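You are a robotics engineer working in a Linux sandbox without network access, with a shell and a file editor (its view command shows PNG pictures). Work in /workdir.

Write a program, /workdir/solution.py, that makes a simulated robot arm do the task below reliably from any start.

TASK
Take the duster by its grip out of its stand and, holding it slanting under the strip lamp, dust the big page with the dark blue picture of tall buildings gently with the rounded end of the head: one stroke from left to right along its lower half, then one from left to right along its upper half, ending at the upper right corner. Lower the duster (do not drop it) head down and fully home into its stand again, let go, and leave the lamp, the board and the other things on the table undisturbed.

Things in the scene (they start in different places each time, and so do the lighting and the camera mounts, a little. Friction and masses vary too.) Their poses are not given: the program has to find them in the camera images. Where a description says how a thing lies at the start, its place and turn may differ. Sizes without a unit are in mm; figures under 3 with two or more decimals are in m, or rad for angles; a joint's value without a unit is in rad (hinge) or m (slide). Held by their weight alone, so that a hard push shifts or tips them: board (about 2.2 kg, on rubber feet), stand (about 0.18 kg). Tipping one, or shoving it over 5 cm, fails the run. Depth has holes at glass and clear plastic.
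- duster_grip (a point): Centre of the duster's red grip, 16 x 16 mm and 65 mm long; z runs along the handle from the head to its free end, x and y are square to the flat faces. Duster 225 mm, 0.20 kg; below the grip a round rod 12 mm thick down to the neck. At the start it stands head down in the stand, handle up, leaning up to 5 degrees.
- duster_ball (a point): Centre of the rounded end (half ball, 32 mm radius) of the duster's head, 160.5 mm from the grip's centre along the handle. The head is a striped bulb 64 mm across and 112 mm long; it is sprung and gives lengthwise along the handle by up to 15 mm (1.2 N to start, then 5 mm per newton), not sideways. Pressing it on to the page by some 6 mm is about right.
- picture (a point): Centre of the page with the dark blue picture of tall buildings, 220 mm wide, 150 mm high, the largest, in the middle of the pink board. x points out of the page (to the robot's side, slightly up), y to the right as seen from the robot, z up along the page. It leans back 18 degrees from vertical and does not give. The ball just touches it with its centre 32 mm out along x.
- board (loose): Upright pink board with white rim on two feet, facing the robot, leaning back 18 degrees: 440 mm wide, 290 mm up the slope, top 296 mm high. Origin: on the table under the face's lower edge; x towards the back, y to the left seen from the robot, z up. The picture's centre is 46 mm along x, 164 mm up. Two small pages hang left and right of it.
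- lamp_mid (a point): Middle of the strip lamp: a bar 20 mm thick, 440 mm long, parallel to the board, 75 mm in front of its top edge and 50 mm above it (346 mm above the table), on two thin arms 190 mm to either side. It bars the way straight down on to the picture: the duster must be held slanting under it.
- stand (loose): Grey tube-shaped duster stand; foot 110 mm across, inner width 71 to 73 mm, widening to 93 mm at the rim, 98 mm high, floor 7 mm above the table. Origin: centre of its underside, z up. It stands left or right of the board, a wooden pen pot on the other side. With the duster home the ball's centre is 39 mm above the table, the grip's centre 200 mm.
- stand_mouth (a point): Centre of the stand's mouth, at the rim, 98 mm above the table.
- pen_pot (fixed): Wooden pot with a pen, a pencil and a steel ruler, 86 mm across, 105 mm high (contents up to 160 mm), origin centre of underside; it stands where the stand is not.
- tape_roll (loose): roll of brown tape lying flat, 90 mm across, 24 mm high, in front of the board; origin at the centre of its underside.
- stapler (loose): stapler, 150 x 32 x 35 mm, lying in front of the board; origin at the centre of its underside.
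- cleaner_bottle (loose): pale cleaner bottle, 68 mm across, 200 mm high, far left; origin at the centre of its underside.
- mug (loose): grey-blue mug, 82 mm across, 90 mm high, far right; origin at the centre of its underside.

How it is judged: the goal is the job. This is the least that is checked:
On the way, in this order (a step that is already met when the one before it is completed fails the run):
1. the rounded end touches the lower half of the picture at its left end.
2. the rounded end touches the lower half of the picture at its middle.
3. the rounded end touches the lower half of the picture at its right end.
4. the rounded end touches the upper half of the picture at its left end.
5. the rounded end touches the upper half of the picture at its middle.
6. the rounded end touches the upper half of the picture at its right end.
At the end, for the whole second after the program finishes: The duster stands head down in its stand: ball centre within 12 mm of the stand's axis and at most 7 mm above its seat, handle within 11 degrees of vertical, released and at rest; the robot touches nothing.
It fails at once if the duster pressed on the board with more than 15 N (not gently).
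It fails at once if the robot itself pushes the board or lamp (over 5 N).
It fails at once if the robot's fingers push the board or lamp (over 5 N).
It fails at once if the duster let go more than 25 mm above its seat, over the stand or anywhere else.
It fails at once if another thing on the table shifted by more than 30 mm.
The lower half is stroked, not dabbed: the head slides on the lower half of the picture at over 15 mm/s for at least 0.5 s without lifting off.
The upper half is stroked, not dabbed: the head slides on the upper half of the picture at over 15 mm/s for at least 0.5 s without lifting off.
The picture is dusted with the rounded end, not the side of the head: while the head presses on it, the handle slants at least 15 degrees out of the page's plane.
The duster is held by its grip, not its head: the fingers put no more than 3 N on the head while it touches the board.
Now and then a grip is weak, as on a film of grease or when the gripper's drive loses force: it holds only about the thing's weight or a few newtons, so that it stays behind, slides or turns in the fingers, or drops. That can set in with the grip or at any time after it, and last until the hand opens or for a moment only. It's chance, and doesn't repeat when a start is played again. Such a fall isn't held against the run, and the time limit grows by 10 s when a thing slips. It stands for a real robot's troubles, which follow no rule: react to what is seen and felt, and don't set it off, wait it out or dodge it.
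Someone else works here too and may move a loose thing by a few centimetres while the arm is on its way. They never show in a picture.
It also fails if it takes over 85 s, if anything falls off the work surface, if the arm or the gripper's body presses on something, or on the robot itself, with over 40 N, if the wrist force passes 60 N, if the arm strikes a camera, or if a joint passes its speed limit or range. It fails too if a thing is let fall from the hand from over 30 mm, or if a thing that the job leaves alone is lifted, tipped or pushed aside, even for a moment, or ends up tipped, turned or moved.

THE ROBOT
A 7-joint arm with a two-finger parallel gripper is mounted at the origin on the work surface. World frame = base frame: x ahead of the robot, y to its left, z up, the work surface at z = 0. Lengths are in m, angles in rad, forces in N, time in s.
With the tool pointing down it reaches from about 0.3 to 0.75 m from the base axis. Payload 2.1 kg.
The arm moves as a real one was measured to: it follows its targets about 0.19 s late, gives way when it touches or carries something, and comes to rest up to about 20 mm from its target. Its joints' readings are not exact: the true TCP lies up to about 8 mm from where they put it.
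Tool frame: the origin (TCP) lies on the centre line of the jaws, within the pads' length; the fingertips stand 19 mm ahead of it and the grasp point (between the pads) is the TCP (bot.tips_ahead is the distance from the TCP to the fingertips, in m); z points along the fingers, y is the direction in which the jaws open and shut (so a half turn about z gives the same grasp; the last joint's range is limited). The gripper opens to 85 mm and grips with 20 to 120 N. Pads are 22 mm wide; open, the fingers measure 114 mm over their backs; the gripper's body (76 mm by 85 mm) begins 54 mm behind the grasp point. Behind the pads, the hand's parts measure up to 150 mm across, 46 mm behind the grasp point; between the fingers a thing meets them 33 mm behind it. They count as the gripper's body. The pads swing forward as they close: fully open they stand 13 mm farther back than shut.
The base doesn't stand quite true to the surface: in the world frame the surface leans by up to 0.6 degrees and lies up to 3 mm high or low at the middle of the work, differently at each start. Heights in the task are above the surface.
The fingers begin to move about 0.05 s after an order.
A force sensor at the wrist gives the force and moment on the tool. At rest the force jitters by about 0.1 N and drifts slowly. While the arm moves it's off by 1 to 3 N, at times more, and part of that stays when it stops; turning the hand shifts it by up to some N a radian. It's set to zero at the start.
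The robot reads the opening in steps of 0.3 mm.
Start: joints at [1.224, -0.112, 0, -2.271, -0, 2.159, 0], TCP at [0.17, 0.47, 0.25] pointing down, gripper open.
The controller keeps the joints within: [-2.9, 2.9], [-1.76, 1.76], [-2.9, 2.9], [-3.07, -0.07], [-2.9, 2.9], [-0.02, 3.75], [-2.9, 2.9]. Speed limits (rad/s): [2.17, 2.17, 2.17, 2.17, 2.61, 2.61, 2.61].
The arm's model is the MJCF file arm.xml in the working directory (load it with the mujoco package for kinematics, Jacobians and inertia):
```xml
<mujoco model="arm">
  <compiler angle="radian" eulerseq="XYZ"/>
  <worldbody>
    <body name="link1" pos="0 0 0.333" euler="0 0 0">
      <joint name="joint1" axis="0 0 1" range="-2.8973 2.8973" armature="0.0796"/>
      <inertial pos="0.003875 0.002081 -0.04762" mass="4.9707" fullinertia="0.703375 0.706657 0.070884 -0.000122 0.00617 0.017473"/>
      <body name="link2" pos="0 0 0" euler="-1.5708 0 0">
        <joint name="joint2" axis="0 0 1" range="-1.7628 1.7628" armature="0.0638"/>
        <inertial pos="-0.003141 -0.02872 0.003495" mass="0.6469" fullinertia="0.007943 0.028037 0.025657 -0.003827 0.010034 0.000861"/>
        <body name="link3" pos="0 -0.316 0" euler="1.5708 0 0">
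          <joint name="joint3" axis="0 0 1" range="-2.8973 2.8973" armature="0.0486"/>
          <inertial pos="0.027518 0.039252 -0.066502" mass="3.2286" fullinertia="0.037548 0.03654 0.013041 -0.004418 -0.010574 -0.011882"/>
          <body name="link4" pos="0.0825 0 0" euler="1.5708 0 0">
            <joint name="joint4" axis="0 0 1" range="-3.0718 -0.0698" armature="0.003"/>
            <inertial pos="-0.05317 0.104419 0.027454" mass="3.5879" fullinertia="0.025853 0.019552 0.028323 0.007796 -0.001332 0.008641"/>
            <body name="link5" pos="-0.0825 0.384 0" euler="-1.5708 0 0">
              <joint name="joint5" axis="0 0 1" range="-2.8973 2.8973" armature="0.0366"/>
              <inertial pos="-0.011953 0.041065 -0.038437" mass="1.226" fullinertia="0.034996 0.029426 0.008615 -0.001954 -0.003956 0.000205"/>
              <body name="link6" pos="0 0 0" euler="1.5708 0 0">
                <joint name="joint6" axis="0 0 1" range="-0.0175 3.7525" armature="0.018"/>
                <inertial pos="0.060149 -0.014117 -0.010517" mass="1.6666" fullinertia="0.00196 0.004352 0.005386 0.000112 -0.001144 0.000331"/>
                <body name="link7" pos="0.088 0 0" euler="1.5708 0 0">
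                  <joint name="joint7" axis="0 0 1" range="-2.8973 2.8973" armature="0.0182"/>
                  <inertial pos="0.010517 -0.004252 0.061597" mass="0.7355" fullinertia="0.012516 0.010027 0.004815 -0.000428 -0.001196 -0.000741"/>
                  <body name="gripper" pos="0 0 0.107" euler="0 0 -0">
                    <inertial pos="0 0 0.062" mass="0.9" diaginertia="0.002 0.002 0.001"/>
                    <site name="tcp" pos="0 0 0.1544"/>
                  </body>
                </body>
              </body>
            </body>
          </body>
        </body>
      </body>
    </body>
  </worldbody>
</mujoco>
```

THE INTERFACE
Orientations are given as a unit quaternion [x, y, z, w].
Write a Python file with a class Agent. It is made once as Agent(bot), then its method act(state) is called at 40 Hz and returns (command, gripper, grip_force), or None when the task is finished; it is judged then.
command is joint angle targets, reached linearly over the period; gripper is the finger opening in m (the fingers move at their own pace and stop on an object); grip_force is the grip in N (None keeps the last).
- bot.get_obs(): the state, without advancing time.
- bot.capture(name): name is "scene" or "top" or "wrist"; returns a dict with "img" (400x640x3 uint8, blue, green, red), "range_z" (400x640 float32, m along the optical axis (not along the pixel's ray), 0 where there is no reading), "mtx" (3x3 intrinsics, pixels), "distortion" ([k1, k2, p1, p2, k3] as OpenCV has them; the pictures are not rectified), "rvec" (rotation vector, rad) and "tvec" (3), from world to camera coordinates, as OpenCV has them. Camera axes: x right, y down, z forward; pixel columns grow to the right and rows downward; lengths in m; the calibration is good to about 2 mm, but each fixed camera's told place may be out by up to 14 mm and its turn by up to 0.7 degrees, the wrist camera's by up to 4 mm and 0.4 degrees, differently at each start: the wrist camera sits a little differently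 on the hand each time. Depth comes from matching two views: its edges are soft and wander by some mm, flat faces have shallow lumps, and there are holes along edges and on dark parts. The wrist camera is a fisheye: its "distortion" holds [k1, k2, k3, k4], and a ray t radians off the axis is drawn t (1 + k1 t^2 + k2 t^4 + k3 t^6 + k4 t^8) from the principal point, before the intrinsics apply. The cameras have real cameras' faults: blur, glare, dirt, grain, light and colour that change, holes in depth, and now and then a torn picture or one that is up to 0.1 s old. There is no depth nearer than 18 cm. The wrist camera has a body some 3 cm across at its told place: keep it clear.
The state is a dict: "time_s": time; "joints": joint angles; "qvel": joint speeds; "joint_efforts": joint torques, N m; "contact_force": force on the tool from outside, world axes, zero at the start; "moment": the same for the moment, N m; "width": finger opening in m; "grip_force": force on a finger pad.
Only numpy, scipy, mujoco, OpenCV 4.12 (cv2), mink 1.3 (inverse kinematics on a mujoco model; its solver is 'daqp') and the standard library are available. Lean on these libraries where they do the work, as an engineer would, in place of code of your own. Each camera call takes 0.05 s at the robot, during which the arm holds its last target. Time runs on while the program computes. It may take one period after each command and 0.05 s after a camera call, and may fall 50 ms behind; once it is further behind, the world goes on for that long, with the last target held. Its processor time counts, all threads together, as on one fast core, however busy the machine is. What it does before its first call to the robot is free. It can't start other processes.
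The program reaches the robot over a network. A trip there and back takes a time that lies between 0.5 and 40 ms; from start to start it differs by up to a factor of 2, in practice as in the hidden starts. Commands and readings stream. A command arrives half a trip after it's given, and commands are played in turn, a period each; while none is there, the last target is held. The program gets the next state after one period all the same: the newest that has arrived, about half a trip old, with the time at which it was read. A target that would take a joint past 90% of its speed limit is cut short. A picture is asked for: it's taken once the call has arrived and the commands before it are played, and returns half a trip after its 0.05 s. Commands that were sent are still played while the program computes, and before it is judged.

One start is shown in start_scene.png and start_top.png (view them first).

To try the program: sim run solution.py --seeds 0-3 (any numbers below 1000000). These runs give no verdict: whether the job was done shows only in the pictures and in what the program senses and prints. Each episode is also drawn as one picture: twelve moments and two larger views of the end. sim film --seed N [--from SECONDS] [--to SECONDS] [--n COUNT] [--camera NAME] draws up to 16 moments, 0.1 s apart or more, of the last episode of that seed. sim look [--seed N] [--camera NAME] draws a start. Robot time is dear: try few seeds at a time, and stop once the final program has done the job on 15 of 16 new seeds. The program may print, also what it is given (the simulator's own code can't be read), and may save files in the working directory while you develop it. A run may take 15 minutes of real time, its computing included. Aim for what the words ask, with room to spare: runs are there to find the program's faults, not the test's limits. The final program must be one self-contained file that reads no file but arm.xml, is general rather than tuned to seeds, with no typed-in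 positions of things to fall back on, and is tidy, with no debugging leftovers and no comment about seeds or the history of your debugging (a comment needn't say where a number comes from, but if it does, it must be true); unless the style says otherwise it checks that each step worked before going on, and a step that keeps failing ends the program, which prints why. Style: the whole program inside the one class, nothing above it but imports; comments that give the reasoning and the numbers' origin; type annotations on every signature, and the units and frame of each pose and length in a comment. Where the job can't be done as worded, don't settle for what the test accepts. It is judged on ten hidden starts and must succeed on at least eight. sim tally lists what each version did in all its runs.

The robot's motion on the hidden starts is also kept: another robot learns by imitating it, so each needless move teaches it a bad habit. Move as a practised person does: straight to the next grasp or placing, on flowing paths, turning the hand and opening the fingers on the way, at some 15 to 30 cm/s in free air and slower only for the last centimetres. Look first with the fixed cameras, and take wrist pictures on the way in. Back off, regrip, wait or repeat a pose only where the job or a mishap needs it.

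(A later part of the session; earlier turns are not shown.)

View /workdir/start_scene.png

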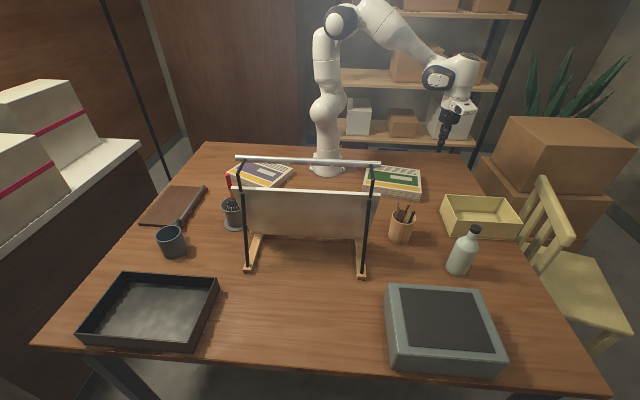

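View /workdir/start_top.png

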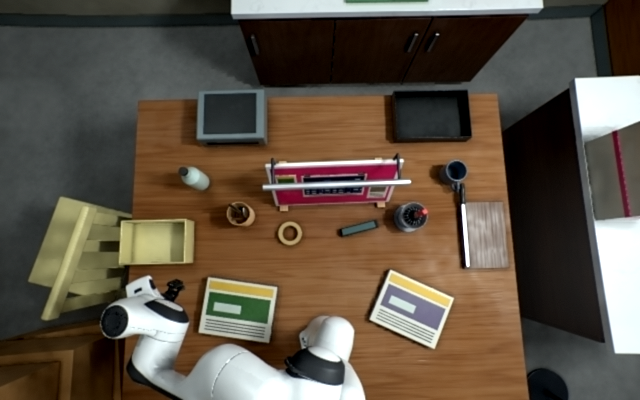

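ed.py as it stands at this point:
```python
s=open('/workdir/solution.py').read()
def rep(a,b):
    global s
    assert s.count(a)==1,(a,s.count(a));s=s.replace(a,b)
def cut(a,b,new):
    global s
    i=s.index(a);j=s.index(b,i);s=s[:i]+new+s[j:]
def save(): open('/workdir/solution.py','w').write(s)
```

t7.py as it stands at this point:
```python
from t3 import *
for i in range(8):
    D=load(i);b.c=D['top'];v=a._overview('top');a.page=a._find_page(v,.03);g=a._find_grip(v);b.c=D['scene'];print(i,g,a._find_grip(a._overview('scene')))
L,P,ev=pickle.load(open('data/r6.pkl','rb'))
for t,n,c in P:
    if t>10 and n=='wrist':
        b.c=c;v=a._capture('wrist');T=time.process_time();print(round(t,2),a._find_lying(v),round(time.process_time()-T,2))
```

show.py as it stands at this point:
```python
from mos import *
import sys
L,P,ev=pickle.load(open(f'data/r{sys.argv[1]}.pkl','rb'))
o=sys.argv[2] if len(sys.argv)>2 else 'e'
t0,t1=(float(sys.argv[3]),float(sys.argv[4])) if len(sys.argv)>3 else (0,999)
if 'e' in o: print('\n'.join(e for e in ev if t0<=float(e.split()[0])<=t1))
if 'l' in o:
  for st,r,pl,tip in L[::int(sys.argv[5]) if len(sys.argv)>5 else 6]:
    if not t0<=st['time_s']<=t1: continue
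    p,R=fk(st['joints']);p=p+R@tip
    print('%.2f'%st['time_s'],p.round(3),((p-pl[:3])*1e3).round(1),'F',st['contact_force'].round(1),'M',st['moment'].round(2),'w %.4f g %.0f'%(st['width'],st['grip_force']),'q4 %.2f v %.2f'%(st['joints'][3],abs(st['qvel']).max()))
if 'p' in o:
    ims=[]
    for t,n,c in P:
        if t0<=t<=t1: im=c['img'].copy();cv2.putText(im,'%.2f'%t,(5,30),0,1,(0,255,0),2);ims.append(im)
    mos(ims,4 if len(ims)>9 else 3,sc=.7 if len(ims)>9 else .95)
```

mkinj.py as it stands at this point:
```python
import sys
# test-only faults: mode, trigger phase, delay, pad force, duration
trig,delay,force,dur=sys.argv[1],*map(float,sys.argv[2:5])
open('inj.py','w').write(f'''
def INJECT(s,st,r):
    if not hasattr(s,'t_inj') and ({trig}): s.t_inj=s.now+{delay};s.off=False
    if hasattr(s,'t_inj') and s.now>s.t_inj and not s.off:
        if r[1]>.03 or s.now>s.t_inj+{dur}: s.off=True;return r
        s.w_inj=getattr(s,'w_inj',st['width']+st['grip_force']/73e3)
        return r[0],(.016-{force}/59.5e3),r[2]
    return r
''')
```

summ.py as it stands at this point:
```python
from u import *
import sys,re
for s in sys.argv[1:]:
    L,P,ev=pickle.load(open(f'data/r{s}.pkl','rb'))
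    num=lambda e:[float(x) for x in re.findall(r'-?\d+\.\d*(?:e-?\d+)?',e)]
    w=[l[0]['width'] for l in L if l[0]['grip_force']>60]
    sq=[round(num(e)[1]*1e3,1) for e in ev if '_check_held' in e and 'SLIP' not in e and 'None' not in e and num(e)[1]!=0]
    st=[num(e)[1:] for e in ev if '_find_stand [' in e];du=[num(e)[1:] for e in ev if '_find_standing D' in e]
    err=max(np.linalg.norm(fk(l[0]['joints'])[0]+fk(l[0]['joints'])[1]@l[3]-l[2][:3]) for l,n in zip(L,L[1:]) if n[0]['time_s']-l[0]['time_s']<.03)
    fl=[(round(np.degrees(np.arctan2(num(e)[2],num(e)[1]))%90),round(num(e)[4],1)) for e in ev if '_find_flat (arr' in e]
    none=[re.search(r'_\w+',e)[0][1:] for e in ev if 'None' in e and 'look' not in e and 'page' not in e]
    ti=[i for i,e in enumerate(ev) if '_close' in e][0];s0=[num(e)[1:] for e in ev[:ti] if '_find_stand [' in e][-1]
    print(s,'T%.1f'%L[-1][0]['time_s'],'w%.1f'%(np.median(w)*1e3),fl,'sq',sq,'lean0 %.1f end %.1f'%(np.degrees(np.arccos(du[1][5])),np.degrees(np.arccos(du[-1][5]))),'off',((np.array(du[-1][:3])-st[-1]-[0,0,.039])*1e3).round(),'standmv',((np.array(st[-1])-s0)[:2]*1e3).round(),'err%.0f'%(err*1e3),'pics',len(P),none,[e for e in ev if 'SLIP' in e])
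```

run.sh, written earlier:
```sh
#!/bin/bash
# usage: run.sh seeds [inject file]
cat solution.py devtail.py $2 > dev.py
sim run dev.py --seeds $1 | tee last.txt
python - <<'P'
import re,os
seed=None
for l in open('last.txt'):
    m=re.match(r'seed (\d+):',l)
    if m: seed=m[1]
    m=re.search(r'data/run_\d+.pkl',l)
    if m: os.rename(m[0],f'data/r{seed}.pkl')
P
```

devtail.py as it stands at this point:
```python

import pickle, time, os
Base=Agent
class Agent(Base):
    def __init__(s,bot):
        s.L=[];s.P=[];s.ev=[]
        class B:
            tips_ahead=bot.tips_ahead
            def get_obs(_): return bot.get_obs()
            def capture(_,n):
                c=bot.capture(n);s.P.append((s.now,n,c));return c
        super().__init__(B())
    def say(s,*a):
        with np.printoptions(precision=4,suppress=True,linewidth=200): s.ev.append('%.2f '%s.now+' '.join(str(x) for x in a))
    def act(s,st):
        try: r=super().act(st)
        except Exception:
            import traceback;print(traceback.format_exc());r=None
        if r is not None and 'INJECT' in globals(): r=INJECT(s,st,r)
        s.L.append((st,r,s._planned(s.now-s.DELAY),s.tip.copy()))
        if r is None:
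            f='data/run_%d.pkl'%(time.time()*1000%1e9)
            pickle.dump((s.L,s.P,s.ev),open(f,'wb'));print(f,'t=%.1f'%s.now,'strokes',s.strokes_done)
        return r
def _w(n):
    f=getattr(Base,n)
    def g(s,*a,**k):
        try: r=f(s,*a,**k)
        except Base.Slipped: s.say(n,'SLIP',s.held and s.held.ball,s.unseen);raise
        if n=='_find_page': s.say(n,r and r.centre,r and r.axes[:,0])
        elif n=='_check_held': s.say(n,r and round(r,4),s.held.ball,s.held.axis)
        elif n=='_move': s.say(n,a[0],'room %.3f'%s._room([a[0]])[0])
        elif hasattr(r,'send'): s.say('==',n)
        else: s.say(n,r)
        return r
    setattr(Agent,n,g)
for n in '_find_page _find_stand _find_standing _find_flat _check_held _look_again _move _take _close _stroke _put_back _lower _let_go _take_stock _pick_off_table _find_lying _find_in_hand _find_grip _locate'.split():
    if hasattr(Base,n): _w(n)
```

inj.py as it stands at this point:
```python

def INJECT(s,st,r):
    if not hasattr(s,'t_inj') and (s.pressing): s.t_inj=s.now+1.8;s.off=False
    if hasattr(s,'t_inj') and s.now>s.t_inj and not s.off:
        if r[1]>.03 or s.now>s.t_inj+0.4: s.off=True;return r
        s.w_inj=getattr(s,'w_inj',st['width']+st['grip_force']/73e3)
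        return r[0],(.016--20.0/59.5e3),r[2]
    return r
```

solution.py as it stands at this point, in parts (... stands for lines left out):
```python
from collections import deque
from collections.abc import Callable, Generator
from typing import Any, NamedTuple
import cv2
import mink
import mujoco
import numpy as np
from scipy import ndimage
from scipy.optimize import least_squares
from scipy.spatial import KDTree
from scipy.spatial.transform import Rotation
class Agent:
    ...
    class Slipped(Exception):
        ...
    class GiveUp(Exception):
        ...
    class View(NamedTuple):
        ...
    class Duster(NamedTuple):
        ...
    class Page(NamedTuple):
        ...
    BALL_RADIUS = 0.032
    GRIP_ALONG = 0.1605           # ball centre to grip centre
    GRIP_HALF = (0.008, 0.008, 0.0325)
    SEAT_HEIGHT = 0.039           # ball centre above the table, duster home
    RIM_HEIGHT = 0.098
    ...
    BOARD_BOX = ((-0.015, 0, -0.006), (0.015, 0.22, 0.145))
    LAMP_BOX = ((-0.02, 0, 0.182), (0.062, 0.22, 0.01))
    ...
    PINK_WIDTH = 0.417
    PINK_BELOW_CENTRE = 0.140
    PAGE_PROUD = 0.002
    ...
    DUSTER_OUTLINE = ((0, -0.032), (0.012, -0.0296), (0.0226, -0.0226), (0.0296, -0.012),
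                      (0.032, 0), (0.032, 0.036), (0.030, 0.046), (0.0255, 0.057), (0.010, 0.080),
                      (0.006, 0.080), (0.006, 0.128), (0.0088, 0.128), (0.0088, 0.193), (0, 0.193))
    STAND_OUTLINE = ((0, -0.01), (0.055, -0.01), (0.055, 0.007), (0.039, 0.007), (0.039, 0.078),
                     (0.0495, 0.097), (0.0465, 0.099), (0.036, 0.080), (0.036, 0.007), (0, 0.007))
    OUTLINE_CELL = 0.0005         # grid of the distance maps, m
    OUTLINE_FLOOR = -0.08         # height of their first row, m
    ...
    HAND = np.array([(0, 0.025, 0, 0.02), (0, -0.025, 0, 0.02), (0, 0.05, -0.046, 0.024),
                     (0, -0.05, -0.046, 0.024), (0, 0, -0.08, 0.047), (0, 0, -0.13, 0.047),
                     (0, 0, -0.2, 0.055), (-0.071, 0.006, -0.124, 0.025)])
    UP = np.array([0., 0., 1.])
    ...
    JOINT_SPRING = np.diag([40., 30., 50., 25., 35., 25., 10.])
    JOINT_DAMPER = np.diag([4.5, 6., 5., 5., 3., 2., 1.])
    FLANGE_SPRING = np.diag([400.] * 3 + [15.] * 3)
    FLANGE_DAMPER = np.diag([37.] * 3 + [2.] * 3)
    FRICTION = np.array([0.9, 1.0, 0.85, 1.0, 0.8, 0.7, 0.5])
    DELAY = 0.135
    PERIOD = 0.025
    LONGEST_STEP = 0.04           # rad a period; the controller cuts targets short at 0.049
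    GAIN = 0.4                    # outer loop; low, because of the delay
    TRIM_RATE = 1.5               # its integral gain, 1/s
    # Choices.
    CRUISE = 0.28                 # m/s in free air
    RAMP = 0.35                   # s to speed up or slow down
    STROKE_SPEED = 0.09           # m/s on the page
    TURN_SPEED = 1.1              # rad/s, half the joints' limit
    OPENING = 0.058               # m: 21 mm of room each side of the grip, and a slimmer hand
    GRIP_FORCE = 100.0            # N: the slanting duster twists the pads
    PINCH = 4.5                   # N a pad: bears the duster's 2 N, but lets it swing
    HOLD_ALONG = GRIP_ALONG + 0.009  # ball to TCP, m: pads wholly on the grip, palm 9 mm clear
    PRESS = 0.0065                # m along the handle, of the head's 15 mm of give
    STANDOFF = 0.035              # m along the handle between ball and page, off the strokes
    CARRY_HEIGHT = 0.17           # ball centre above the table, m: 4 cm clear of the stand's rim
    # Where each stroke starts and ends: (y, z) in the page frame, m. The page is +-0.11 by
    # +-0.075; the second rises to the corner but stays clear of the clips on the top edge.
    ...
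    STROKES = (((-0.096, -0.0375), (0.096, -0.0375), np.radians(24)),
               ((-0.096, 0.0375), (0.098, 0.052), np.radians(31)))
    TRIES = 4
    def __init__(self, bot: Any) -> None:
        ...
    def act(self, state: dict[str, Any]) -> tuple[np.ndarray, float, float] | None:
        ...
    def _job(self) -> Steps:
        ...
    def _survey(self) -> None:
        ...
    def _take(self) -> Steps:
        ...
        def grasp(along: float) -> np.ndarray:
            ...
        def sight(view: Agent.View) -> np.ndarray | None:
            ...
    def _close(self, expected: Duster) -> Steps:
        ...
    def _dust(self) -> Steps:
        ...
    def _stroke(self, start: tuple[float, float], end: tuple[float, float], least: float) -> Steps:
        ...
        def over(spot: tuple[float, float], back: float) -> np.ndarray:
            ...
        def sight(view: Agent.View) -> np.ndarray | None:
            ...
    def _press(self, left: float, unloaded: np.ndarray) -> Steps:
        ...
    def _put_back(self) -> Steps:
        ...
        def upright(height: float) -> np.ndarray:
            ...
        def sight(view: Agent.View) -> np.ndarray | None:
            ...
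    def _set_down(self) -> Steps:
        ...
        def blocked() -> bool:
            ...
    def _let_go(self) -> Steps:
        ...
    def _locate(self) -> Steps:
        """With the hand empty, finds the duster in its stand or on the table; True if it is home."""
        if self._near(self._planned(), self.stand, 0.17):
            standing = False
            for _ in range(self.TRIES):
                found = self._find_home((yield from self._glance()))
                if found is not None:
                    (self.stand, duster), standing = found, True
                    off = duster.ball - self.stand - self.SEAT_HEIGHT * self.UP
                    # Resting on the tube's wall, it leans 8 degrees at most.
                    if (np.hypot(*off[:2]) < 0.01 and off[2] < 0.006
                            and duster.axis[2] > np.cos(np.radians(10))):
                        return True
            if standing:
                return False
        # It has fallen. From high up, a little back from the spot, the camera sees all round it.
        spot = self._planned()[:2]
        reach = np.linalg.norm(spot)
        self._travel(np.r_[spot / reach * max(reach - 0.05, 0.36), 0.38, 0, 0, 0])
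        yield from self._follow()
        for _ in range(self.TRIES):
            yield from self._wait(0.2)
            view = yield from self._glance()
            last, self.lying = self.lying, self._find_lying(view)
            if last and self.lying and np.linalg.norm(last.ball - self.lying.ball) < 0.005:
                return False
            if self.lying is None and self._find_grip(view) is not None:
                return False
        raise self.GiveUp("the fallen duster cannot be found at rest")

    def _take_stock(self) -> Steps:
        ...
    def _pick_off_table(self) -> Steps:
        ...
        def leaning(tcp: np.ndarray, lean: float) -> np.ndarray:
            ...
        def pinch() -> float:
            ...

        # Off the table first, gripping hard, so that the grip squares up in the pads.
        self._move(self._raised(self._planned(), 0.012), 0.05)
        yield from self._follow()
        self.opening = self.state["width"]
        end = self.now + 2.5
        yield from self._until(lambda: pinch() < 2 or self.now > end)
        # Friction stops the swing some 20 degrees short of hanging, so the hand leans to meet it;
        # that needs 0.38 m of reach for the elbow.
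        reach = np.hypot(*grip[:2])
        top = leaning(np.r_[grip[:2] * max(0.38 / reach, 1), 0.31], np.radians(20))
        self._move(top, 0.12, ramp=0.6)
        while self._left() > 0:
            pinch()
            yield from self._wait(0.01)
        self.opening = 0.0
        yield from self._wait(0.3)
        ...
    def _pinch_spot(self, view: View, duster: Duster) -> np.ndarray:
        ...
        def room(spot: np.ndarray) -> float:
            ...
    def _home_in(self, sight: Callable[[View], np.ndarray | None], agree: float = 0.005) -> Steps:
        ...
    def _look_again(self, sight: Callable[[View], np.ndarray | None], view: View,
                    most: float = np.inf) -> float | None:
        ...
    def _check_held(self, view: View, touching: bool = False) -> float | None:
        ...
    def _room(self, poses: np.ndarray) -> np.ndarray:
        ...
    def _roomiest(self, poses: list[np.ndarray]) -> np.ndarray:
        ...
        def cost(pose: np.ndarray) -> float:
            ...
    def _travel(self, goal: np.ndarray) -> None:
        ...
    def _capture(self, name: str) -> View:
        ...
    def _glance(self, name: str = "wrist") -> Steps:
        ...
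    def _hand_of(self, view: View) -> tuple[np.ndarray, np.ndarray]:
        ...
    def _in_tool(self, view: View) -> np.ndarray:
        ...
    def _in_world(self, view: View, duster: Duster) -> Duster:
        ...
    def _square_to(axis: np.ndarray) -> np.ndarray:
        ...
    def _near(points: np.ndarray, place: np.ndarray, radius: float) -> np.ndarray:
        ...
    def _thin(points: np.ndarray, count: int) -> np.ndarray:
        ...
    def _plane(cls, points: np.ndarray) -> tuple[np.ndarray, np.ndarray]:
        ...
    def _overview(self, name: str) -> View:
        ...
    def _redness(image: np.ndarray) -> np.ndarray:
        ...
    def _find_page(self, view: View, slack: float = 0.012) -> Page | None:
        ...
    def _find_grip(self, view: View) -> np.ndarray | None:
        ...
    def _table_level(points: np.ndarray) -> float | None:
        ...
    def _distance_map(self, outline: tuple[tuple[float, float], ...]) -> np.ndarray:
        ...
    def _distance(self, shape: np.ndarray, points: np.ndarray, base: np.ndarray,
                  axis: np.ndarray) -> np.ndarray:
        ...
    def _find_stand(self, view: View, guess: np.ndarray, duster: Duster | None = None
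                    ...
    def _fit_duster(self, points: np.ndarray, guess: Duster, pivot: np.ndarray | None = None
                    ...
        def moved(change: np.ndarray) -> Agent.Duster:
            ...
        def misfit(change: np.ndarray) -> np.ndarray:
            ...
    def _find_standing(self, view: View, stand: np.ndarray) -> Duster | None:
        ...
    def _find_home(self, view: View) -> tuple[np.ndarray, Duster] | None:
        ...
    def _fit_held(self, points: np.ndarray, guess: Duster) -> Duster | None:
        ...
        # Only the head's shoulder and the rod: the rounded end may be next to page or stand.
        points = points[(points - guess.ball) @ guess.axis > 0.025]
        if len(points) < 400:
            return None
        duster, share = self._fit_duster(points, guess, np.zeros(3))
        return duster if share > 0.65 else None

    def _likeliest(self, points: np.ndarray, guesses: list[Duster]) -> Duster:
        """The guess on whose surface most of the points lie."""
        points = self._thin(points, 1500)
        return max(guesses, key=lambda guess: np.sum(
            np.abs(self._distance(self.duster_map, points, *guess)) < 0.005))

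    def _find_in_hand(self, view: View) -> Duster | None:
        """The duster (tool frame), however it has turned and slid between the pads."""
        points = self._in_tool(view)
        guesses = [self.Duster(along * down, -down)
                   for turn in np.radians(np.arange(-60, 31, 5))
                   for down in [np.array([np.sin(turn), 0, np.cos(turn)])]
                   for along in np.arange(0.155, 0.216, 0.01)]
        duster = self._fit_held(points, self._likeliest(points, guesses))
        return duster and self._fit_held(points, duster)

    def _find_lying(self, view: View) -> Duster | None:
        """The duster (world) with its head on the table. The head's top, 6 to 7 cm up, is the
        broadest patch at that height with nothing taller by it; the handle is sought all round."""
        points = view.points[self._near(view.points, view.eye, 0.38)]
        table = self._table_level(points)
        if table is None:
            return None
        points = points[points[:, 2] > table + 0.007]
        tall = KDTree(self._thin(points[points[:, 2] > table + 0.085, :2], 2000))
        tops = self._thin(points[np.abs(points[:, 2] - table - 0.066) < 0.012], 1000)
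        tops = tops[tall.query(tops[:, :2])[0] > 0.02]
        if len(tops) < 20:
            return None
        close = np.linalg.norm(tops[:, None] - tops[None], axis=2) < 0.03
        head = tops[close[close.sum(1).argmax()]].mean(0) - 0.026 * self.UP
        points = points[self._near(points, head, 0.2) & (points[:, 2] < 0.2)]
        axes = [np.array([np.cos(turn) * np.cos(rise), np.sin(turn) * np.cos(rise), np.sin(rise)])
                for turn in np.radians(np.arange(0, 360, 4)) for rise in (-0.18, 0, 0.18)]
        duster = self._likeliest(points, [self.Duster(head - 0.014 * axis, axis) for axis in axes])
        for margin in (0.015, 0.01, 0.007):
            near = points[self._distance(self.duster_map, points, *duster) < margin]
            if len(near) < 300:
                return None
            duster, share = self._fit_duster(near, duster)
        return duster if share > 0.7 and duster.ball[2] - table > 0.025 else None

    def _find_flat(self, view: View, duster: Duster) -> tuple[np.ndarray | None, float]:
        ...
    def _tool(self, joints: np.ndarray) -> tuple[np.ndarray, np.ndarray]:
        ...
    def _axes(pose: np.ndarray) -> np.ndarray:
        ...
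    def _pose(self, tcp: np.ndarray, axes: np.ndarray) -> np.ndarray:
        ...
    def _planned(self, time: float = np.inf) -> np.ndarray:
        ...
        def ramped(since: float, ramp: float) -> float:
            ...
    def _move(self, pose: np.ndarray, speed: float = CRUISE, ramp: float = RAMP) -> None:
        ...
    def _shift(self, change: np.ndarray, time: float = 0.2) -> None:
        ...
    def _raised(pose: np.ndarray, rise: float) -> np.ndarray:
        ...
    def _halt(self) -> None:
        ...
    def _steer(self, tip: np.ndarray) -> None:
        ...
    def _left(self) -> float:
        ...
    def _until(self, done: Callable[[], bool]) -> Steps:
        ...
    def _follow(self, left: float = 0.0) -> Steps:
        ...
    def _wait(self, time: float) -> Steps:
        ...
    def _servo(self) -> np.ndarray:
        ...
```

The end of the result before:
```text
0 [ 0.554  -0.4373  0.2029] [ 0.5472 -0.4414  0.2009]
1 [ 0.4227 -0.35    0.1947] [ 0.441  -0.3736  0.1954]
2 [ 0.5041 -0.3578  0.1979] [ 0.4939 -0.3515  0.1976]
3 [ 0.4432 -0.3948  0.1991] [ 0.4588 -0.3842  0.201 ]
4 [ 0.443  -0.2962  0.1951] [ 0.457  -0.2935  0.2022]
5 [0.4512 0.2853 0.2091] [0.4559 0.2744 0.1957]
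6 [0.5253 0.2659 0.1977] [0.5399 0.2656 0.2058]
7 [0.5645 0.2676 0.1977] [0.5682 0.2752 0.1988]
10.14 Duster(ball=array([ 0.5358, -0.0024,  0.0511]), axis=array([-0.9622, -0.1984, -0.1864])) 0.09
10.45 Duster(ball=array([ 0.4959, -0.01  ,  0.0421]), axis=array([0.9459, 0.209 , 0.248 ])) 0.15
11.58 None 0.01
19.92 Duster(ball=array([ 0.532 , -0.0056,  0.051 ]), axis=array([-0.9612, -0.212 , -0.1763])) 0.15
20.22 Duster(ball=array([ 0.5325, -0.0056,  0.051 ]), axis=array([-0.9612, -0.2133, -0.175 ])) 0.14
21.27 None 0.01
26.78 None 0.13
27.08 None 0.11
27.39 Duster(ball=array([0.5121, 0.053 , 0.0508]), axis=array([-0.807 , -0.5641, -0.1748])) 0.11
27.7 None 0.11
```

```bash
cd /workdir; python - <<'E'
from ed import *
cut("        axes = [np.array([np.cos(turn) * np.cos(rise)","        for margin in","""        # The handle is the one narrow ridge that runs out from the head.
        offsets = points[~self._near(points, head, 0.075)] - head
        best, handle = 0, None
        for turn in np.radians(np.arange(0, 360, 2)):
            along = offsets[:, :2] @ (np.cos(turn), np.sin(turn))
            aside = np.abs(offsets[:, :2] @ (-np.sin(turn), np.cos(turn)))
            ridge, flanks = ((along > 0) & (along < 0.17) & band
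                             for band in (aside < 0.009, np.abs(aside - 0.018) < 0.005))
            if ridge.sum() - flanks.sum() > best:
                best, handle = ridge.sum() - flanks.sum(), offsets[ridge]
        if handle is None:
            return None
        axis = np.median(handle, 0) - 0.005 * self.UP
        axis /= np.linalg.norm(axis)
        duster = self.Duster(head - 0.02 * axis, axis)
""")
cut("    def _likeliest","    def _find_in_hand","")
rep("""        duster = self._fit_held(points, self._likeliest(points, guesses))
""","""        sample = self._thin(points, 1500)
        duster = self._fit_held(points, max(guesses, key=lambda guess: np.sum(
            np.abs(self._distance(self.duster_map, sample, *guess)) < 0.005)))
""")
save()
E
python t7.py | tail -10
```

```text
10.14 Duster(ball=array([ 0.536 , -0.0025,  0.0512]), axis=array([-0.9625, -0.1971, -0.1864])) 0.07
10.45 Duster(ball=array([ 0.5362, -0.0014,  0.0512]), axis=array([-0.9624, -0.199 , -0.185 ])) 0.07
11.58 None 0.01
19.92 Duster(ball=array([ 0.5321, -0.0054,  0.0512]), axis=array([-0.9609, -0.2126, -0.1772])) 0.06
20.22 Duster(ball=array([ 0.5326, -0.0056,  0.051 ]), axis=array([-0.9612, -0.2133, -0.1751])) 0.07
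21.27 None 0.01
26.78 Duster(ball=array([0.5139, 0.0503, 0.0509]), axis=array([-0.8172, -0.5493, -0.1749])) 0.05
27.08 Duster(ball=array([0.513 , 0.0524, 0.0509]), axis=array([-0.8075, -0.5641, -0.1721])) 0.07
27.39 Duster(ball=array([0.5122, 0.0531, 0.0509]), axis=array([-0.8069, -0.5643, -0.1747])) 0.07
27.7 Duster(ball=array([0.5119, 0.0531, 0.0511]), axis=array([-0.8059, -0.5652, -0.1762])) 0.06
```

```bash
cd /workdir; sed -i 's/_find_in_hand _find_grip/_find_in_hand _pinch_spot _find_grip/' devtail.py; ./run.sh 6-6 inj.py; python show.py 6 ep 9 27 | cut -c1-150; python show.py 6 l 12 20 5| cut -c1-150
```

View /workdir/m.png

```text
seed 6: ran (39.04 s, 0.45 s of it while the program computed)
  peaks (forces smoothed over 0.04 s; joint_speed as a share of its limit): {'wrist_N': 5.45, 'joint_speed': 0.65}
  printed:
    The duster slipped at 7.0 s.
    data/run_218169154.pkl t=37.6 strokes 2
seed 6 drawn, picture: /workdir/pics/film_24_6.png
1 run
9.72 _find_lying Duster(ball=array([ 0.5356, -0.0051,  0.0511]), axis=array([-0.9532, -0.2406, -0.183 ]))
10.02 _find_lying Duster(ball=array([ 0.5357, -0.0066,  0.0515]), axis=array([-0.9545, -0.2313, -0.1882]))
10.02 == _pick_off_table
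10.02 _move [ 0.3825 -0.0437  0.1313  0.      0.      0.3515] room 0.217
11.45 _pinch_spot [ 0.3876 -0.0315  0.0313]
11.45 _move [ 0.3876 -0.0315  0.0713  0.      0.      0.3187] room 0.223
11.45 _move [ 0.3876 -0.0315  0.0313  0.      0.      0.3187] room 0.227
13.32 == _close
13.55 _move [ 0.3876 -0.0315  0.0433  0.      0.      0.3187] room 0.086
14.95 _move [ 0.3876 -0.0315  0.31    0.1094 -0.3315  0.3187] room 0.102
18.18 _find_in_hand Duster(ball=array([ 0.0246, -0.0005,  0.1561]), axis=array([-0.1864, -0.0121, -0.9824]))
18.18 == _put_back
18.18 _move [ 0.5362  0.2691  0.1945  0.0122  0.1875 -0.    ] room 0.067
18.18 _move [ 0.5362  0.2691  0.1475  0.0122  0.1875 -0.    ] room 0.064
19.47 _check_held 0.0 [ 0.025  -0.0008  0.1563] [-0.1922 -0.005  -0.9813]
19.47 _find_stand [0.5339 0.2679 0.0137]
19.47 _look_again 0.0053279833965398
19.72 _check_held 0.0 [ 0.0245 -0.0005  0.1562] [-0.1755 -0.0114 -0.9844]
19.72 _find_stand [0.5412 0.2694 0.009 ]
19.72 _look_again 0.00920945942840154
19.98 _check_held 0.0 [ 0.0247 -0.0009  0.1564] [-0.1805 -0.0047 -0.9836]
19.98 _find_stand [0.538  0.2693 0.0084]
19.98 _look_again 0.0032203825084459684
19.98 _move [0.5381 0.2689 0.0577 0.0046 0.1815 0.0006] room 0.068
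19.98 _move [0.5381 0.2689 0.0437 0.0046 0.1815 0.0006] room 0.064
20.53 _check_held 0.0 [ 0.0246 -0.0009  0.156 ] [-0.1818 -0.0047 -0.9833]
20.53 _find_stand [0.5369 0.2696 0.0084]
20.53 _look_again 0.001204960832101354
21.63 == _let_go
21.81 _move [0.5537 0.2758 0.275  0.0042 0.1828 0.0026] room 0.063
22.48 == _locate
22.58 _find_stand [0.5345 0.2686 0.011 ]
22.58 _find_standing Duster(ball=array([0.5409, 0.2714, 0.0482]), axis=array([-0.1534, -0.0571,  0.9865]))
22.58 == _take
22.74 _find_stand [0.5371 0.2699 0.0085]
22.74 _find_standing Duster(ball=array([0.5414, 0.2721, 0.0481]), axis=array([-0.1579, -0.0563,  0.9858]))
22.74 _find_page [ 0.6987 -0.0174  0.1778] [-0.955   0.0063  0.2967]
22.74 _find_flat (array([0.7752, 0.6113, 0.1591]), np.float64(1.591600092611281))
22.74 _look_again 0.05185924509947351
23.01 _find_stand [0.5354 0.2677 0.0111]
23.01 _find_standing Duster(ball=array([0.5412, 0.2709, 0.0484]), axis=array([-0.1593, -0.0407,  0.9864]))
23.01 _find_flat (array([0.8339, 0.5293, 0.1565]), np.float64(1.8745582050272418))
23.01 _look_again 0.0024731533980285785
23.01 _move [ 0.5142  0.264   0.2156 -0.0367 -0.161   0.0873] room 0.127
23.46 _find_stand [0.5361 0.2694 0.0096]
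23.46 _find_standing Duster(ball=array([0.5379, 0.2677, 0.0494]), axis=array([-0.146 , -0.0057,  0.9893]))
23.46 _find_flat (array([0.8539, 0.5042, 0.1289]), np.float64(1.3837520211504728))
23.46 _look_again 0.0033439553160729625
23.46 == _close
24.66 _move [ 0.5379  0.2677  0.1804 -0.0602 -0.1337  0.0671] room 0.107
25.14 _check_held 0.0 [-0.0014 -0.001   0.1716] [ 0.0205 -0.0066 -0.9998]
25.14 == _stroke
25.14 _move [ 0.6368  0.0758  0.1825  0.     -0.6632  0.    ] room 0.028
25.80 _check_held 0.0 [-0.0001 -0.001   0.1714] [ 0.0064 -0.0099 -0.9999]
25.80 _find_page [ 0.6971 -0.0179  0.1808] [-0.9557  0.0086  0.2944]
25.80 _look_again 0.003095217749119241
26.06 _check_held 0.0 [-0.0003 -0.0014  0.1713] [ 0.008  -0.0006 -1.    ]
26.06 _find_page [ 0.6948 -0.0188  0.182 ] [-0.9555  0.0113  0.2948]
26.06 _look_again 0.0025751661025201914
26.06 _move [ 0.6578  0.0764  0.1503  0.     -0.6632  0.    ] room -0.006
26.06 _move [ 0.6557 -0.1167  0.1521  0.     -0.6632  0.    ] room -0.006
26.06 _move [ 0.6362 -0.1132  0.1778  0.     -0.6632  0.    ] room 0.020
12.03 [ 0.385 -0.038  0.1  ] [ 0.2 -0.9  0.1] F [-0.1 -0.2  0.1] M [-0.01  0.08  0.  ] w 0.0320 g 0 q4 -2.77 v 0.42
12.15 [ 0.387 -0.036  0.085] [ 0.3 -1.5 -0.5] F [ 0.3 -0.1  0.3] M [-0.02  0.06  0.01] w 0.0320 g 0 q4 -2.77 v 0.39
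12.28 [ 0.387 -0.034  0.073] [-0.  -1.5 -0.5] F [ 0.3 -0.6 -0.3] M [0.01 0.06 0.01] w 0.0320 g 0 q4 -2.77 v 0.25
12.40 [ 0.388 -0.033  0.067] [-0.1 -1.8  0.3] F [-0.1  0.1  0.4] M [0.   0.07 0.  ] w 0.0320 g 0 q4 -2.77 v 0.13
12.53 [ 0.388 -0.033  0.063] [ 0.2 -1.9  1.6] F [0.4 0.2 0.2] M [-0.    0.07  0.01] w 0.0320 g 0 q4 -2.77 v 0.12
12.65 [ 0.388 -0.033  0.058] [ 0.  -1.9  1.8] F [ 0.1 -0.4  0.7] M [-0.    0.07  0.01] w 0.0320 g 0 q4 -2.77 v 0.15
12.78 [ 0.387 -0.033  0.052] [-0.5 -1.8  0.9] F [ 0.  -0.6  0.2] M [-0.01  0.07  0.01] w 0.0320 g 0 q4 -2.77 v 0.16
12.90 [ 0.387 -0.033  0.046] [-0.7 -1.8  0.3] F [-0.4  0.2 -0.1] M [-0.    0.08  0.01] w 0.0320 g 0 q4 -2.76 v 0.16
13.03 [ 0.387 -0.033  0.041] [-0.2 -1.8  0.2] F [ 0.3 -0.5 -0.5] M [0.   0.06 0.01] w 0.0320 g 0 q4 -2.76 v 0.15
13.15 [ 0.388 -0.033  0.037] [ 0.4 -1.9  0.4] F [ 0.6  0.3 -0.2] M [-0.01  0.06  0.  ] w 0.0320 g 0 q4 -2.76 v 0.14
13.28 [ 0.388 -0.033  0.033] [ 0.5 -1.9  0.3] F [ 0.1 -0.7 -0.4] M [-0.02  0.06  0.01] w 0.0320 g 0 q4 -2.76 v 0.07
13.40 [ 0.388 -0.033  0.032] [ 0.2 -1.8  0.3] F [ 0.1 -0.3 -0. ] M [-0.03  0.06  0.01] w 0.0320 g 0 q4 -2.76 v 0.01
13.53 [ 0.388 -0.033  0.032] [ 0.3 -1.7  0.4] F [-1.6  0.3  6.7] M [ 0.04  0.47 -0.23] w 0.0152 g 30 q4 -2.75 v 0.04
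13.65 [ 0.388 -0.033  0.032] [ 0.6 -1.7  0.8] F [ 0.4 -0.9  0.5] M [-0.17  0.02 -0.01] w 0.0134 g 99 q4 -2.75 v 0.00
13.78 [ 0.388 -0.033  0.032] [ 0.7 -1.7  0.7] F [-0.1 -0.7 -0.4] M [-0.12  0.12 -0.01] w 0.0134 g 98 q4 -2.75 v 0.00
13.90 [ 0.388 -0.033  0.033] [ 0.8 -1.4 -0.3] F [-0.  -0.5 -2. ] M [-0.05  0.21  0.01] w 0.0134 g 98 q4 -2.75 v 0.06
14.03 [ 0.388 -0.032  0.035] [ 0.6 -1.  -1.5] F [ 0.1 -0.3 -2.8] M [-0.04  0.21  0.01] w 0.0134 g 98 q4 -2.75 v 0.11
14.15 [ 0.388 -0.032  0.039] [ 0.8 -0.8 -1.5] F [ 0.1  0.  -1.4] M [-0.04  0.21  0.01] w 0.0134 g 98 q4 -2.75 v 0.10
14.28 [ 0.389 -0.032  0.042] [ 1.3 -0.8 -0.9] F [-0.  -0.5 -1.7] M [-0.04  0.2   0.01] w 0.0134 g 98 q4 -2.75 v 0.04
14.40 [ 0.389 -0.032  0.043] [ 1.5 -0.8 -0.8] F [ 0.3 -0.2 -1.8] M [-0.06  0.13 -0.  ] w 0.0143 g 70 q4 -2.75 v 0.00
14.53 [ 0.389 -0.032  0.042] [ 1.5 -0.8 -0.8] F [-0.  -0.1 -1.9] M [-0.04  0.21  0.01] w 0.0152 g 32 q4 -2.75 v 0.00
14.65 [ 0.389 -0.032  0.043] [ 1.5 -0.8 -0.8] F [-0.1 -0.2 -2.2] M [-0.05  0.22  0.  ] w 0.0156 g 18 q4 -2.75 v 0.00
14.78 [ 0.389 -0.032  0.042] [ 1.5 -0.7 -0.8] F [-0.  -0.2 -2.2] M [-0.05  0.21 -0.01] w 0.0159 g 10 q4 -2.75 v 0.00
14.90 [ 0.389 -0.032  0.042] [ 1.5 -0.6 -0.8] F [-0.   0.1 -1.6] M [-0.03  0.14  0.01] w 0.0159 g 7 q4 -2.75 v 0.00
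15.03 [ 0.389 -0.032  0.042] [ 1.5 -0.6 -0.8] F [ 0.1 -0.2 -1.3] M [-0.03  0.12  0.  ] w 0.0159 g 6 q4 -2.75 v 0.00
15.15 [ 0.389 -0.032  0.043] [ 1.6 -0.5 -0.9] F [ 0.1 -0.  -1.6] M [-0.04  0.19  0.  ] w 0.0159 g 5 q4 -2.75 v 0.03
15.28 [ 0.389 -0.031  0.045] [ 1.5  0.2 -0.6] F [ 0.5 -0.3 -2.2] M [-0.05  0.06 -0.  ] w 0.0159 g 5 q4 -2.76 v 0.14
15.40 [ 0.388 -0.03   0.051] [0.5 1.3 0.3] F [ 0.8  0.4 -2.5] M [-0.02  0.11  0.01] w 0.0159 g 5 q4 -2.77 v 0.30
15.53 [ 0.387 -0.03   0.063] [-0.2  1.7  1.3] F [ 0.2 -0.7 -2.1] M [-0.05  0.14  0.01] w 0.0159 g 4 q4 -2.79 v 0.41
15.65 [ 0.387 -0.03   0.077] [-0.3  1.9  1.9] F [ 0.4  0.4 -1.6] M [-0.06  0.19 -0.  ] w 0.0159 g 4 q4 -2.80 v 0.46
15.78 [ 0.387 -0.029  0.092] [-0.2  2.4  1.8] F [ 0.6 -1.2 -1.2] M [-0.06  0.22  0.01] w 0.0159 g 4 q4 -2.81 v 0.44
15.90 [ 0.387 -0.029  0.106] [-0.4  2.6  1. ] F [ 0.4  0.1 -3.1] M [-0.05  0.26  0.01] w 0.0159 g 4 q4 -2.83 v 0.42
16.02 [ 0.387 -0.029  0.12 ] [-0.6  2.   0.1] F [ 0.2 -0.4 -1. ] M [-0.08  0.32  0.  ] w 0.0159 g 5 q4 -2.83 v 0.42
16.15 [ 0.387 -0.03   0.135] [-0.6  1.4 -0.2] F [-0.4 -0.4 -1.5] M [-0.1   0.36 -0.01] w 0.0159 g 5 q4 -2.84 v 0.43
16.27 [ 0.387 -0.03   0.15 ] [-0.6  1.3 -0.2] F [ 0.7 -1.1 -2.5] M [-0.11  0.41  0.  ] w 0.0159 g 5 q4 -2.85 v 0.42
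16.40 [ 0.387 -0.03   0.165] [-0.6  1.6 -0.1] F [ 0.7 -0.6 -1.6] M [-0.12  0.47  0.01] w 0.0159 g 5 q4 -2.85 v 0.41
16.52 [ 0.387 -0.03   0.18 ] [-0.4  2.  -0. ] F [ 0.5 -0.1 -1.3] M [-0.14  0.54  0.  ] w 0.0159 g 5 q4 -2.85 v 0.38
16.65 [ 0.387 -0.029  0.195] [-0.8  2.3 -0.6] F [ 1.3 -1.6 -1.7] M [-0.17  0.63  0.  ] w 0.0159 g 5 q4 -2.85 v 0.37
16.77 [ 0.386 -0.029  0.209] [-1.2  2.7 -1.3] F [ 0.4 -0.5 -2.6] M [-0.17  0.61 -0.  ] w 0.0159 g 5 q4 -2.85 v 0.37
16.90 [ 0.386 -0.028  0.224] [-1.4  3.2 -1.4] F [ 0.6  0.5 -1. ] M [-0.17  0.67  0.02] w 0.0159 g 5 q4 -2.85 v 0.35
17.02 [ 0.386 -0.029  0.239] [-1.3  3.  -1. ] F [-0.6 -1.6 -2.5] M [-0.18  0.71  0.01] w 0.0159 g 5 q4 -2.84 v 0.32
17.15 [ 0.387 -0.029  0.255] [-1.1  2.3 -0.5] F [ 0.4 -0.1 -2.4] M [-0.21  0.76  0.01] w 0.0159 g 5 q4 -2.83 v 0.29
17.27 [ 0.387 -0.03   0.27 ] [-1.   1.7 -0.5] F [-0.3  0.3 -1.9] M [-0.23  0.81  0.01] w 0.0159 g 5 q4 -2.82 v 0.27
17.40 [ 0.387 -0.03   0.284] [-1.   1.5 -0.6] F [-0.2  1.3 -2.2] M [-0.23  0.86  0.01] w 0.0159 g 5 q4 -2.81 v 0.23
17.52 [ 0.387 -0.03   0.297] [-1.   1.6 -0.5] F [ 1.  -0.3 -1.8] M [-0.22  0.86  0.01] w 0.0159 g 5 q4 -2.80 v 0.17
17.65 [ 0.386 -0.03   0.305] [-1.1  1.5 -0.7] F [-0.4 -0.2 -1.8] M [-0.22  0.89  0.01] w 0.0159 g 5 q4 -2.79 v 0.08
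17.77 [ 0.386 -0.03   0.308] [-1.2  1.3 -1.3] F [ 0.3 -0.2 -1.4] M [-0.23  0.93  0.01] w 0.0159 g 5 q4 -2.79 v 0.02
17.90 [ 0.386 -0.03   0.308] [-1.3  1.  -1.9] F [ 0.2 -0.5 -1.9] M [-0.26  0.96  0.01] w 0.0140 g 97 q4 -2.79 v 0.01
18.02 [ 0.386 -0.031  0.308] [-1.3  0.7 -1.9] F [ 0.1 -0.2 -2.1] M [-0.23  0.94  0.01] w 0.0140 g 97 q4 -2.79 v 0.01
18.28 [ 0.46  -0.013  0.17 ] [-1.5  0.3 -2. ] F [ 0.1 -0.  -2. ] M [-0.23  0.92  0.01] w 0.0140 g 97 q4 -2.79 v 0.00
18.41 [ 0.461 -0.012  0.17 ] [-1.7 -0.9 -1.9] F [-1.3 -1.7 -2.6] M [-0.49  1.08 -0.07] w 0.0140 g 97 q4 -2.78 v 0.09
18.53 [ 0.464 -0.001  0.172] [-2.3 -3.1 -0.7] F [-2.2 -1.3 -2.6] M [-0.54  1.1  -0.06] w 0.0140 g 97 q4 -2.74 v 0.62
18.66 [0.473 0.029 0.177] [-0.3 -2.4  1.8] F [ 0.4 -1.9 -1.4] M [-0.44  0.77 -0.02] w 0.0140 g 97 q4 -2.63 v 1.03
18.78 [0.485 0.068 0.182] [2.6 2.7 3.6] F [1.  0.1 0.3] M [-0.27  0.47 -0.  ] w 0.0140 g 97 q4 -2.50 v 1.06
18.91 [0.494 0.103 0.183] [3.1 5.1 2.7] F [-0.4 -0.9 -1.7] M [-0.27  0.33  0.01] w 0.0140 g 97 q4 -2.37 v 1.08
19.03 [0.502 0.135 0.185] [3.1 7.  1.6] F [-0.1  1.9 -1.3] M [-0.2   0.15  0.  ] w 0.0140 g 97 q4 -2.23 v 1.10
19.16 [0.509 0.164 0.187] [3.1 9.  1.6] F [-1.4 -0.7 -2.4] M [-0.13  0.01  0.01] w 0.0140 g 97 q4 -2.09 v 1.10
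19.28 [0.516 0.191 0.19 ] [ 3.3 11.5  2.5] F [-0.2  0.3 -3. ] M [-0.07 -0.09  0.01] w 0.0140 g 97 q4 -1.96 v 1.11
19.49 [0.526 0.23  0.193] [ 6.5 24.9  4. ] F [ 0.4  0.7 -1.6] M [ 0.01 -0.25  0.  ] w 0.0140 g 97 q4 -1.72 v 1.13
19.62 [0.532 0.249 0.192] [ 8.6 28.1  1.7] F [ 0.9  0.9 -0.8] M [ 0.24 -0.37 -0.02] w 0.0140 g 97 q4 -1.61 v 0.77
19.82 [0.538 0.265 0.19 ] [ 4.1  4.1 -1.2] F [ 1.   0.6 -2.2] M [ 0.21 -0.4  -0.01] w 0.0140 g 98 q4 -1.47 v 0.57
```

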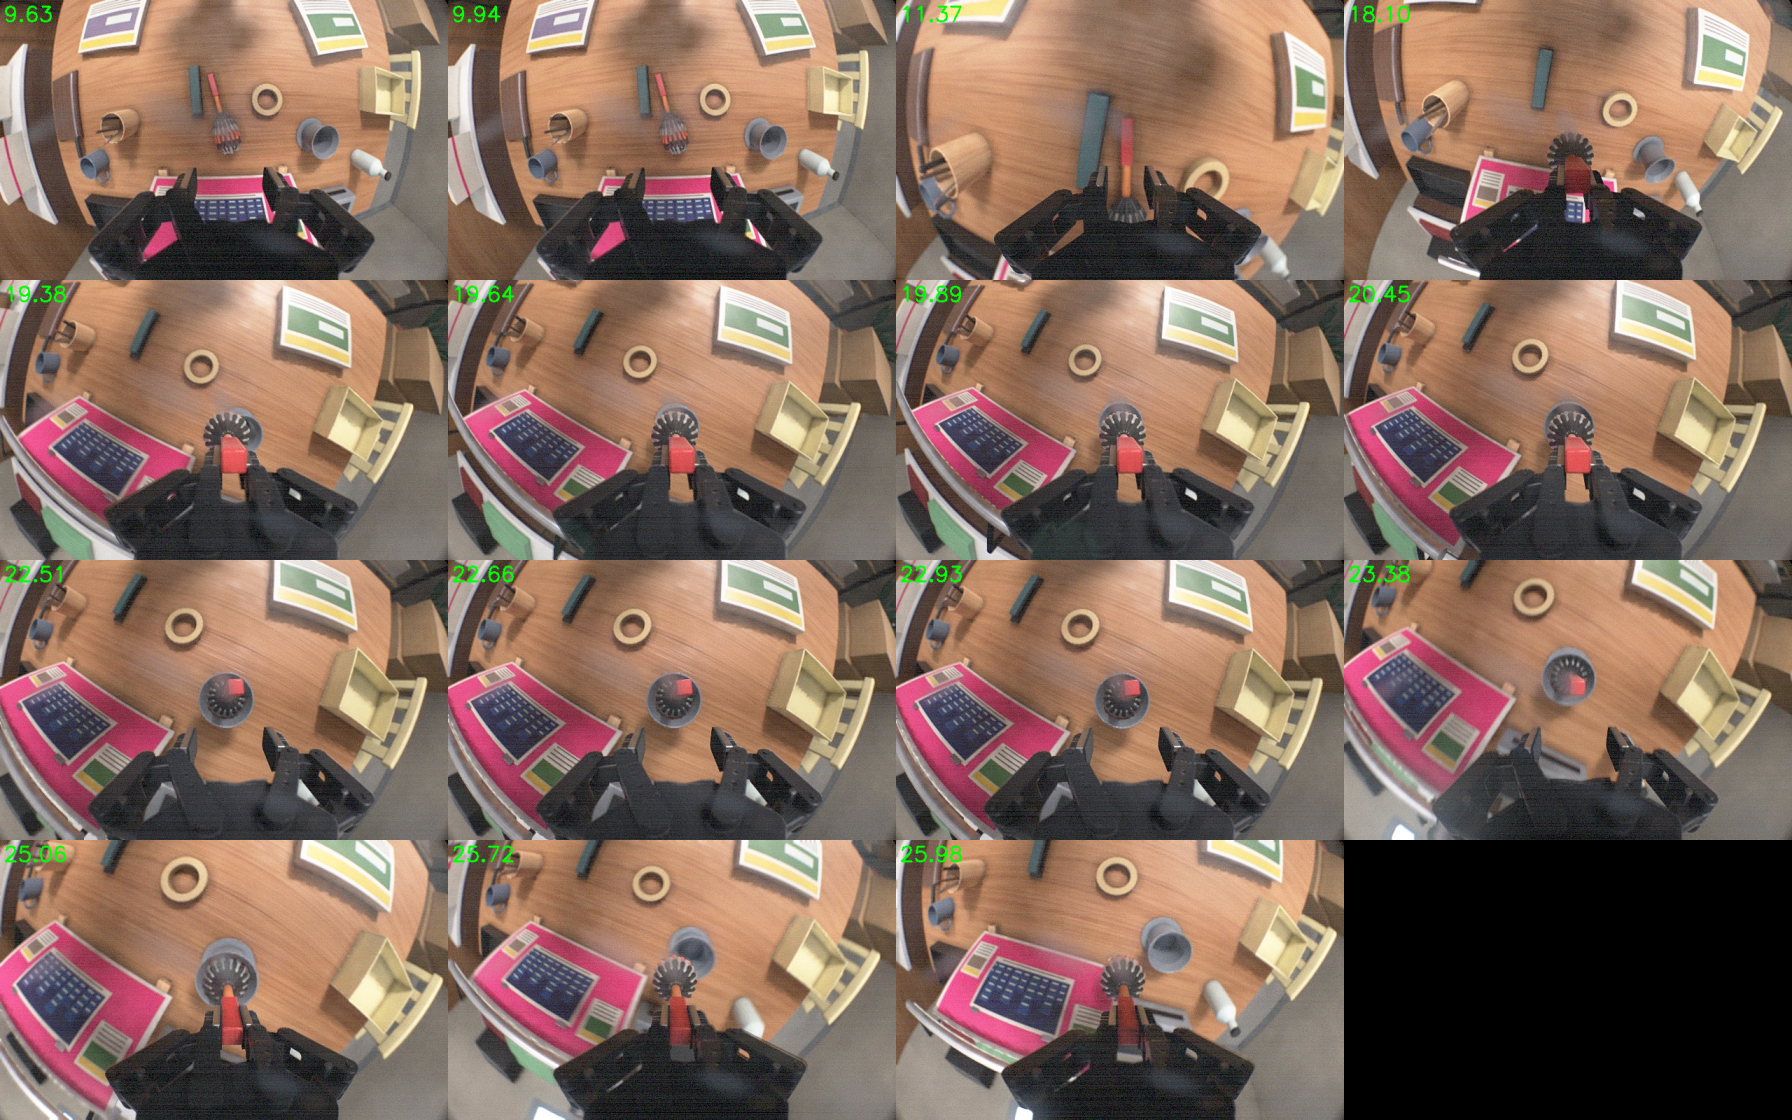

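```bash
cd /workdir; python - <<'E'
from ed import *
rep("PINCH = 4.5","PINCH = 4.0")
rep("""some 20 degrees short of hanging, so the hand leans to meet it;
        # that needs 0.38 m""","""some 30 degrees short of hanging, so the hand leans to meet it;
        # that needs 0.39 m""")
rep("max(0.38 / reach, 1), 0.31], np.radians(20))","max(0.39 / reach, 1), 0.31], np.radians(25))")
rep("it leans 8 degrees at most","it leans up to some 9 degrees")
save()
E
cat > mkinj.py <<'E'
import sys
# test-only faults: trigger, delay, pad force, duration; the force reading is masked as with grease
trig,delay,force,dur=sys.argv[1],*map(float,sys.argv[2:5])
open('inj.py','w').write(f'''
_act=Agent.act
def act(s,st):
    if not hasattr(s,'t_inj') and ({trig}): s.t_inj=s.now+{delay};s.off=False
    on=hasattr(s,'t_inj') and s.now>s.t_inj and not s.off
    if on and st['width']>.012: st=dict(st,grip_force=98.)
    s.on=on
    r=_act(s,st)
    if on and r is not None:
        if r[1]>.03 or s.now>s.t_inj+{dur}: s.off=True;return r
        return r[0],(.016-{force}/59.5e3),r[2]
    return r
Agent.act=act
_cap=Agent._capture
def cap(s,n):
    v=_cap(s,n)
    if getattr(s,'on',0): s.state=dict(s.state,grip_force=98.)
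    return v
Agent._capture=cap
''')
E
python mkinj.py "s.gripped is not None" 0 0.3 0.9; ./run.sh 10-10 inj.py | grep -v drawn
python mkinj.py "s.pressing" 1.5 2.0 99; ./run.sh 11-11 inj.py | grep -v drawn
python mkinj.py "s.gripped is not None" 1.5 -20 .4; ./run.sh 12-12 inj.py | grep -v drawn
python summ.py 10 11 12
```

```text
seed 10: ran (25.13 s, 0.07 s of it while the program computed)
  peaks (forces smoothed over 0.04 s; joint_speed as a share of its limit): {'wrist_N': 5.19, 'joint_speed': 0.62}
  printed:
    The duster slipped at 6.1 s.
    The duster slipped at 6.7 s.
    data/run_218287264.pkl t=23.7 strokes 2
1 run
seed 11: stopped at 28.95 s: the program stopped with an error, or used up its computing time (28.95 s)
  peaks (forces smoothed over 0.04 s; joint_speed as a share of its limit): {'wrist_N': 5.79, 'joint_speed': 0.58}
  printed:
    Traceback (most recent call last):
      File "/workdir/dev.py", line 1202, in act
        r=_act(s,st)
      File "/workdir/dev.py", line 1179, in act
        pickle.dump((s.L,s.P,s.ev),open(f,'wb'));print(f,'t=%.1f'%s.now,'strokes',s.strokes_done)
        ~~~~~~~~~~~^^^^^^^^^^^^^^^^^^^^^^^^^^^^^
    OSError: [Errno 27] File too large
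    The duster slipped at 8.0 s.
1 run
seed 12: stopped at 47.01 s: the program stopped with an error, or used up its computing time (47.01 s)
  peaks (forces smoothed over 0.04 s; joint_speed as a share of its limit): {'wrist_N': 5.2, 'joint_speed': 0.52}
  printed:
    Traceback (most recent call last):
      File "/workdir/dev.py", line 1202, in act
        r=_act(s,st)
      File "/workdir/dev.py", line 1179, in act
        pickle.dump((s.L,s.P,s.ev),open(f,'wb'));print(f,'t=%.1f'%s.now,'strokes',s.strokes_done)
        ~~~~~~~~~~~^^^^^^^^^^^^^^^^^^^^^^^^^^^^^
    OSError: [Errno 27] File too large
    The duster slipped at 5.3 s.
    The duster slipped at 30.0 s.
1 run
10 T23.6 w14.6 [(41, 0.5), (36, 0.5), (35, 0.5), (29, 0.7), (25, 0.5), (30, 0.3)] sq [4.6, 8.3, 6.1, 2.6, 6.3, 6.2] lean0 0.8 end 7.6 off [ 2. -1.  2.] standmv [1. 0.] err26 pics 31 ['find_in_hand'] ['6.09 _check_held SLIP [-0.0022  0.004   0.1916] 0']
Traceback (most recent call last):
  File "/workdir/summ.py", line 4, in <module>
    L,P,ev=pickle.load(open(f'data/r{s}.pkl','rb'))
                       ~~~~^^^^^^^^^^^^^^^^^^^^^^^
FileNotFoundError: [Errno 2] No such file or directory: 'data/r11.pkl'
```

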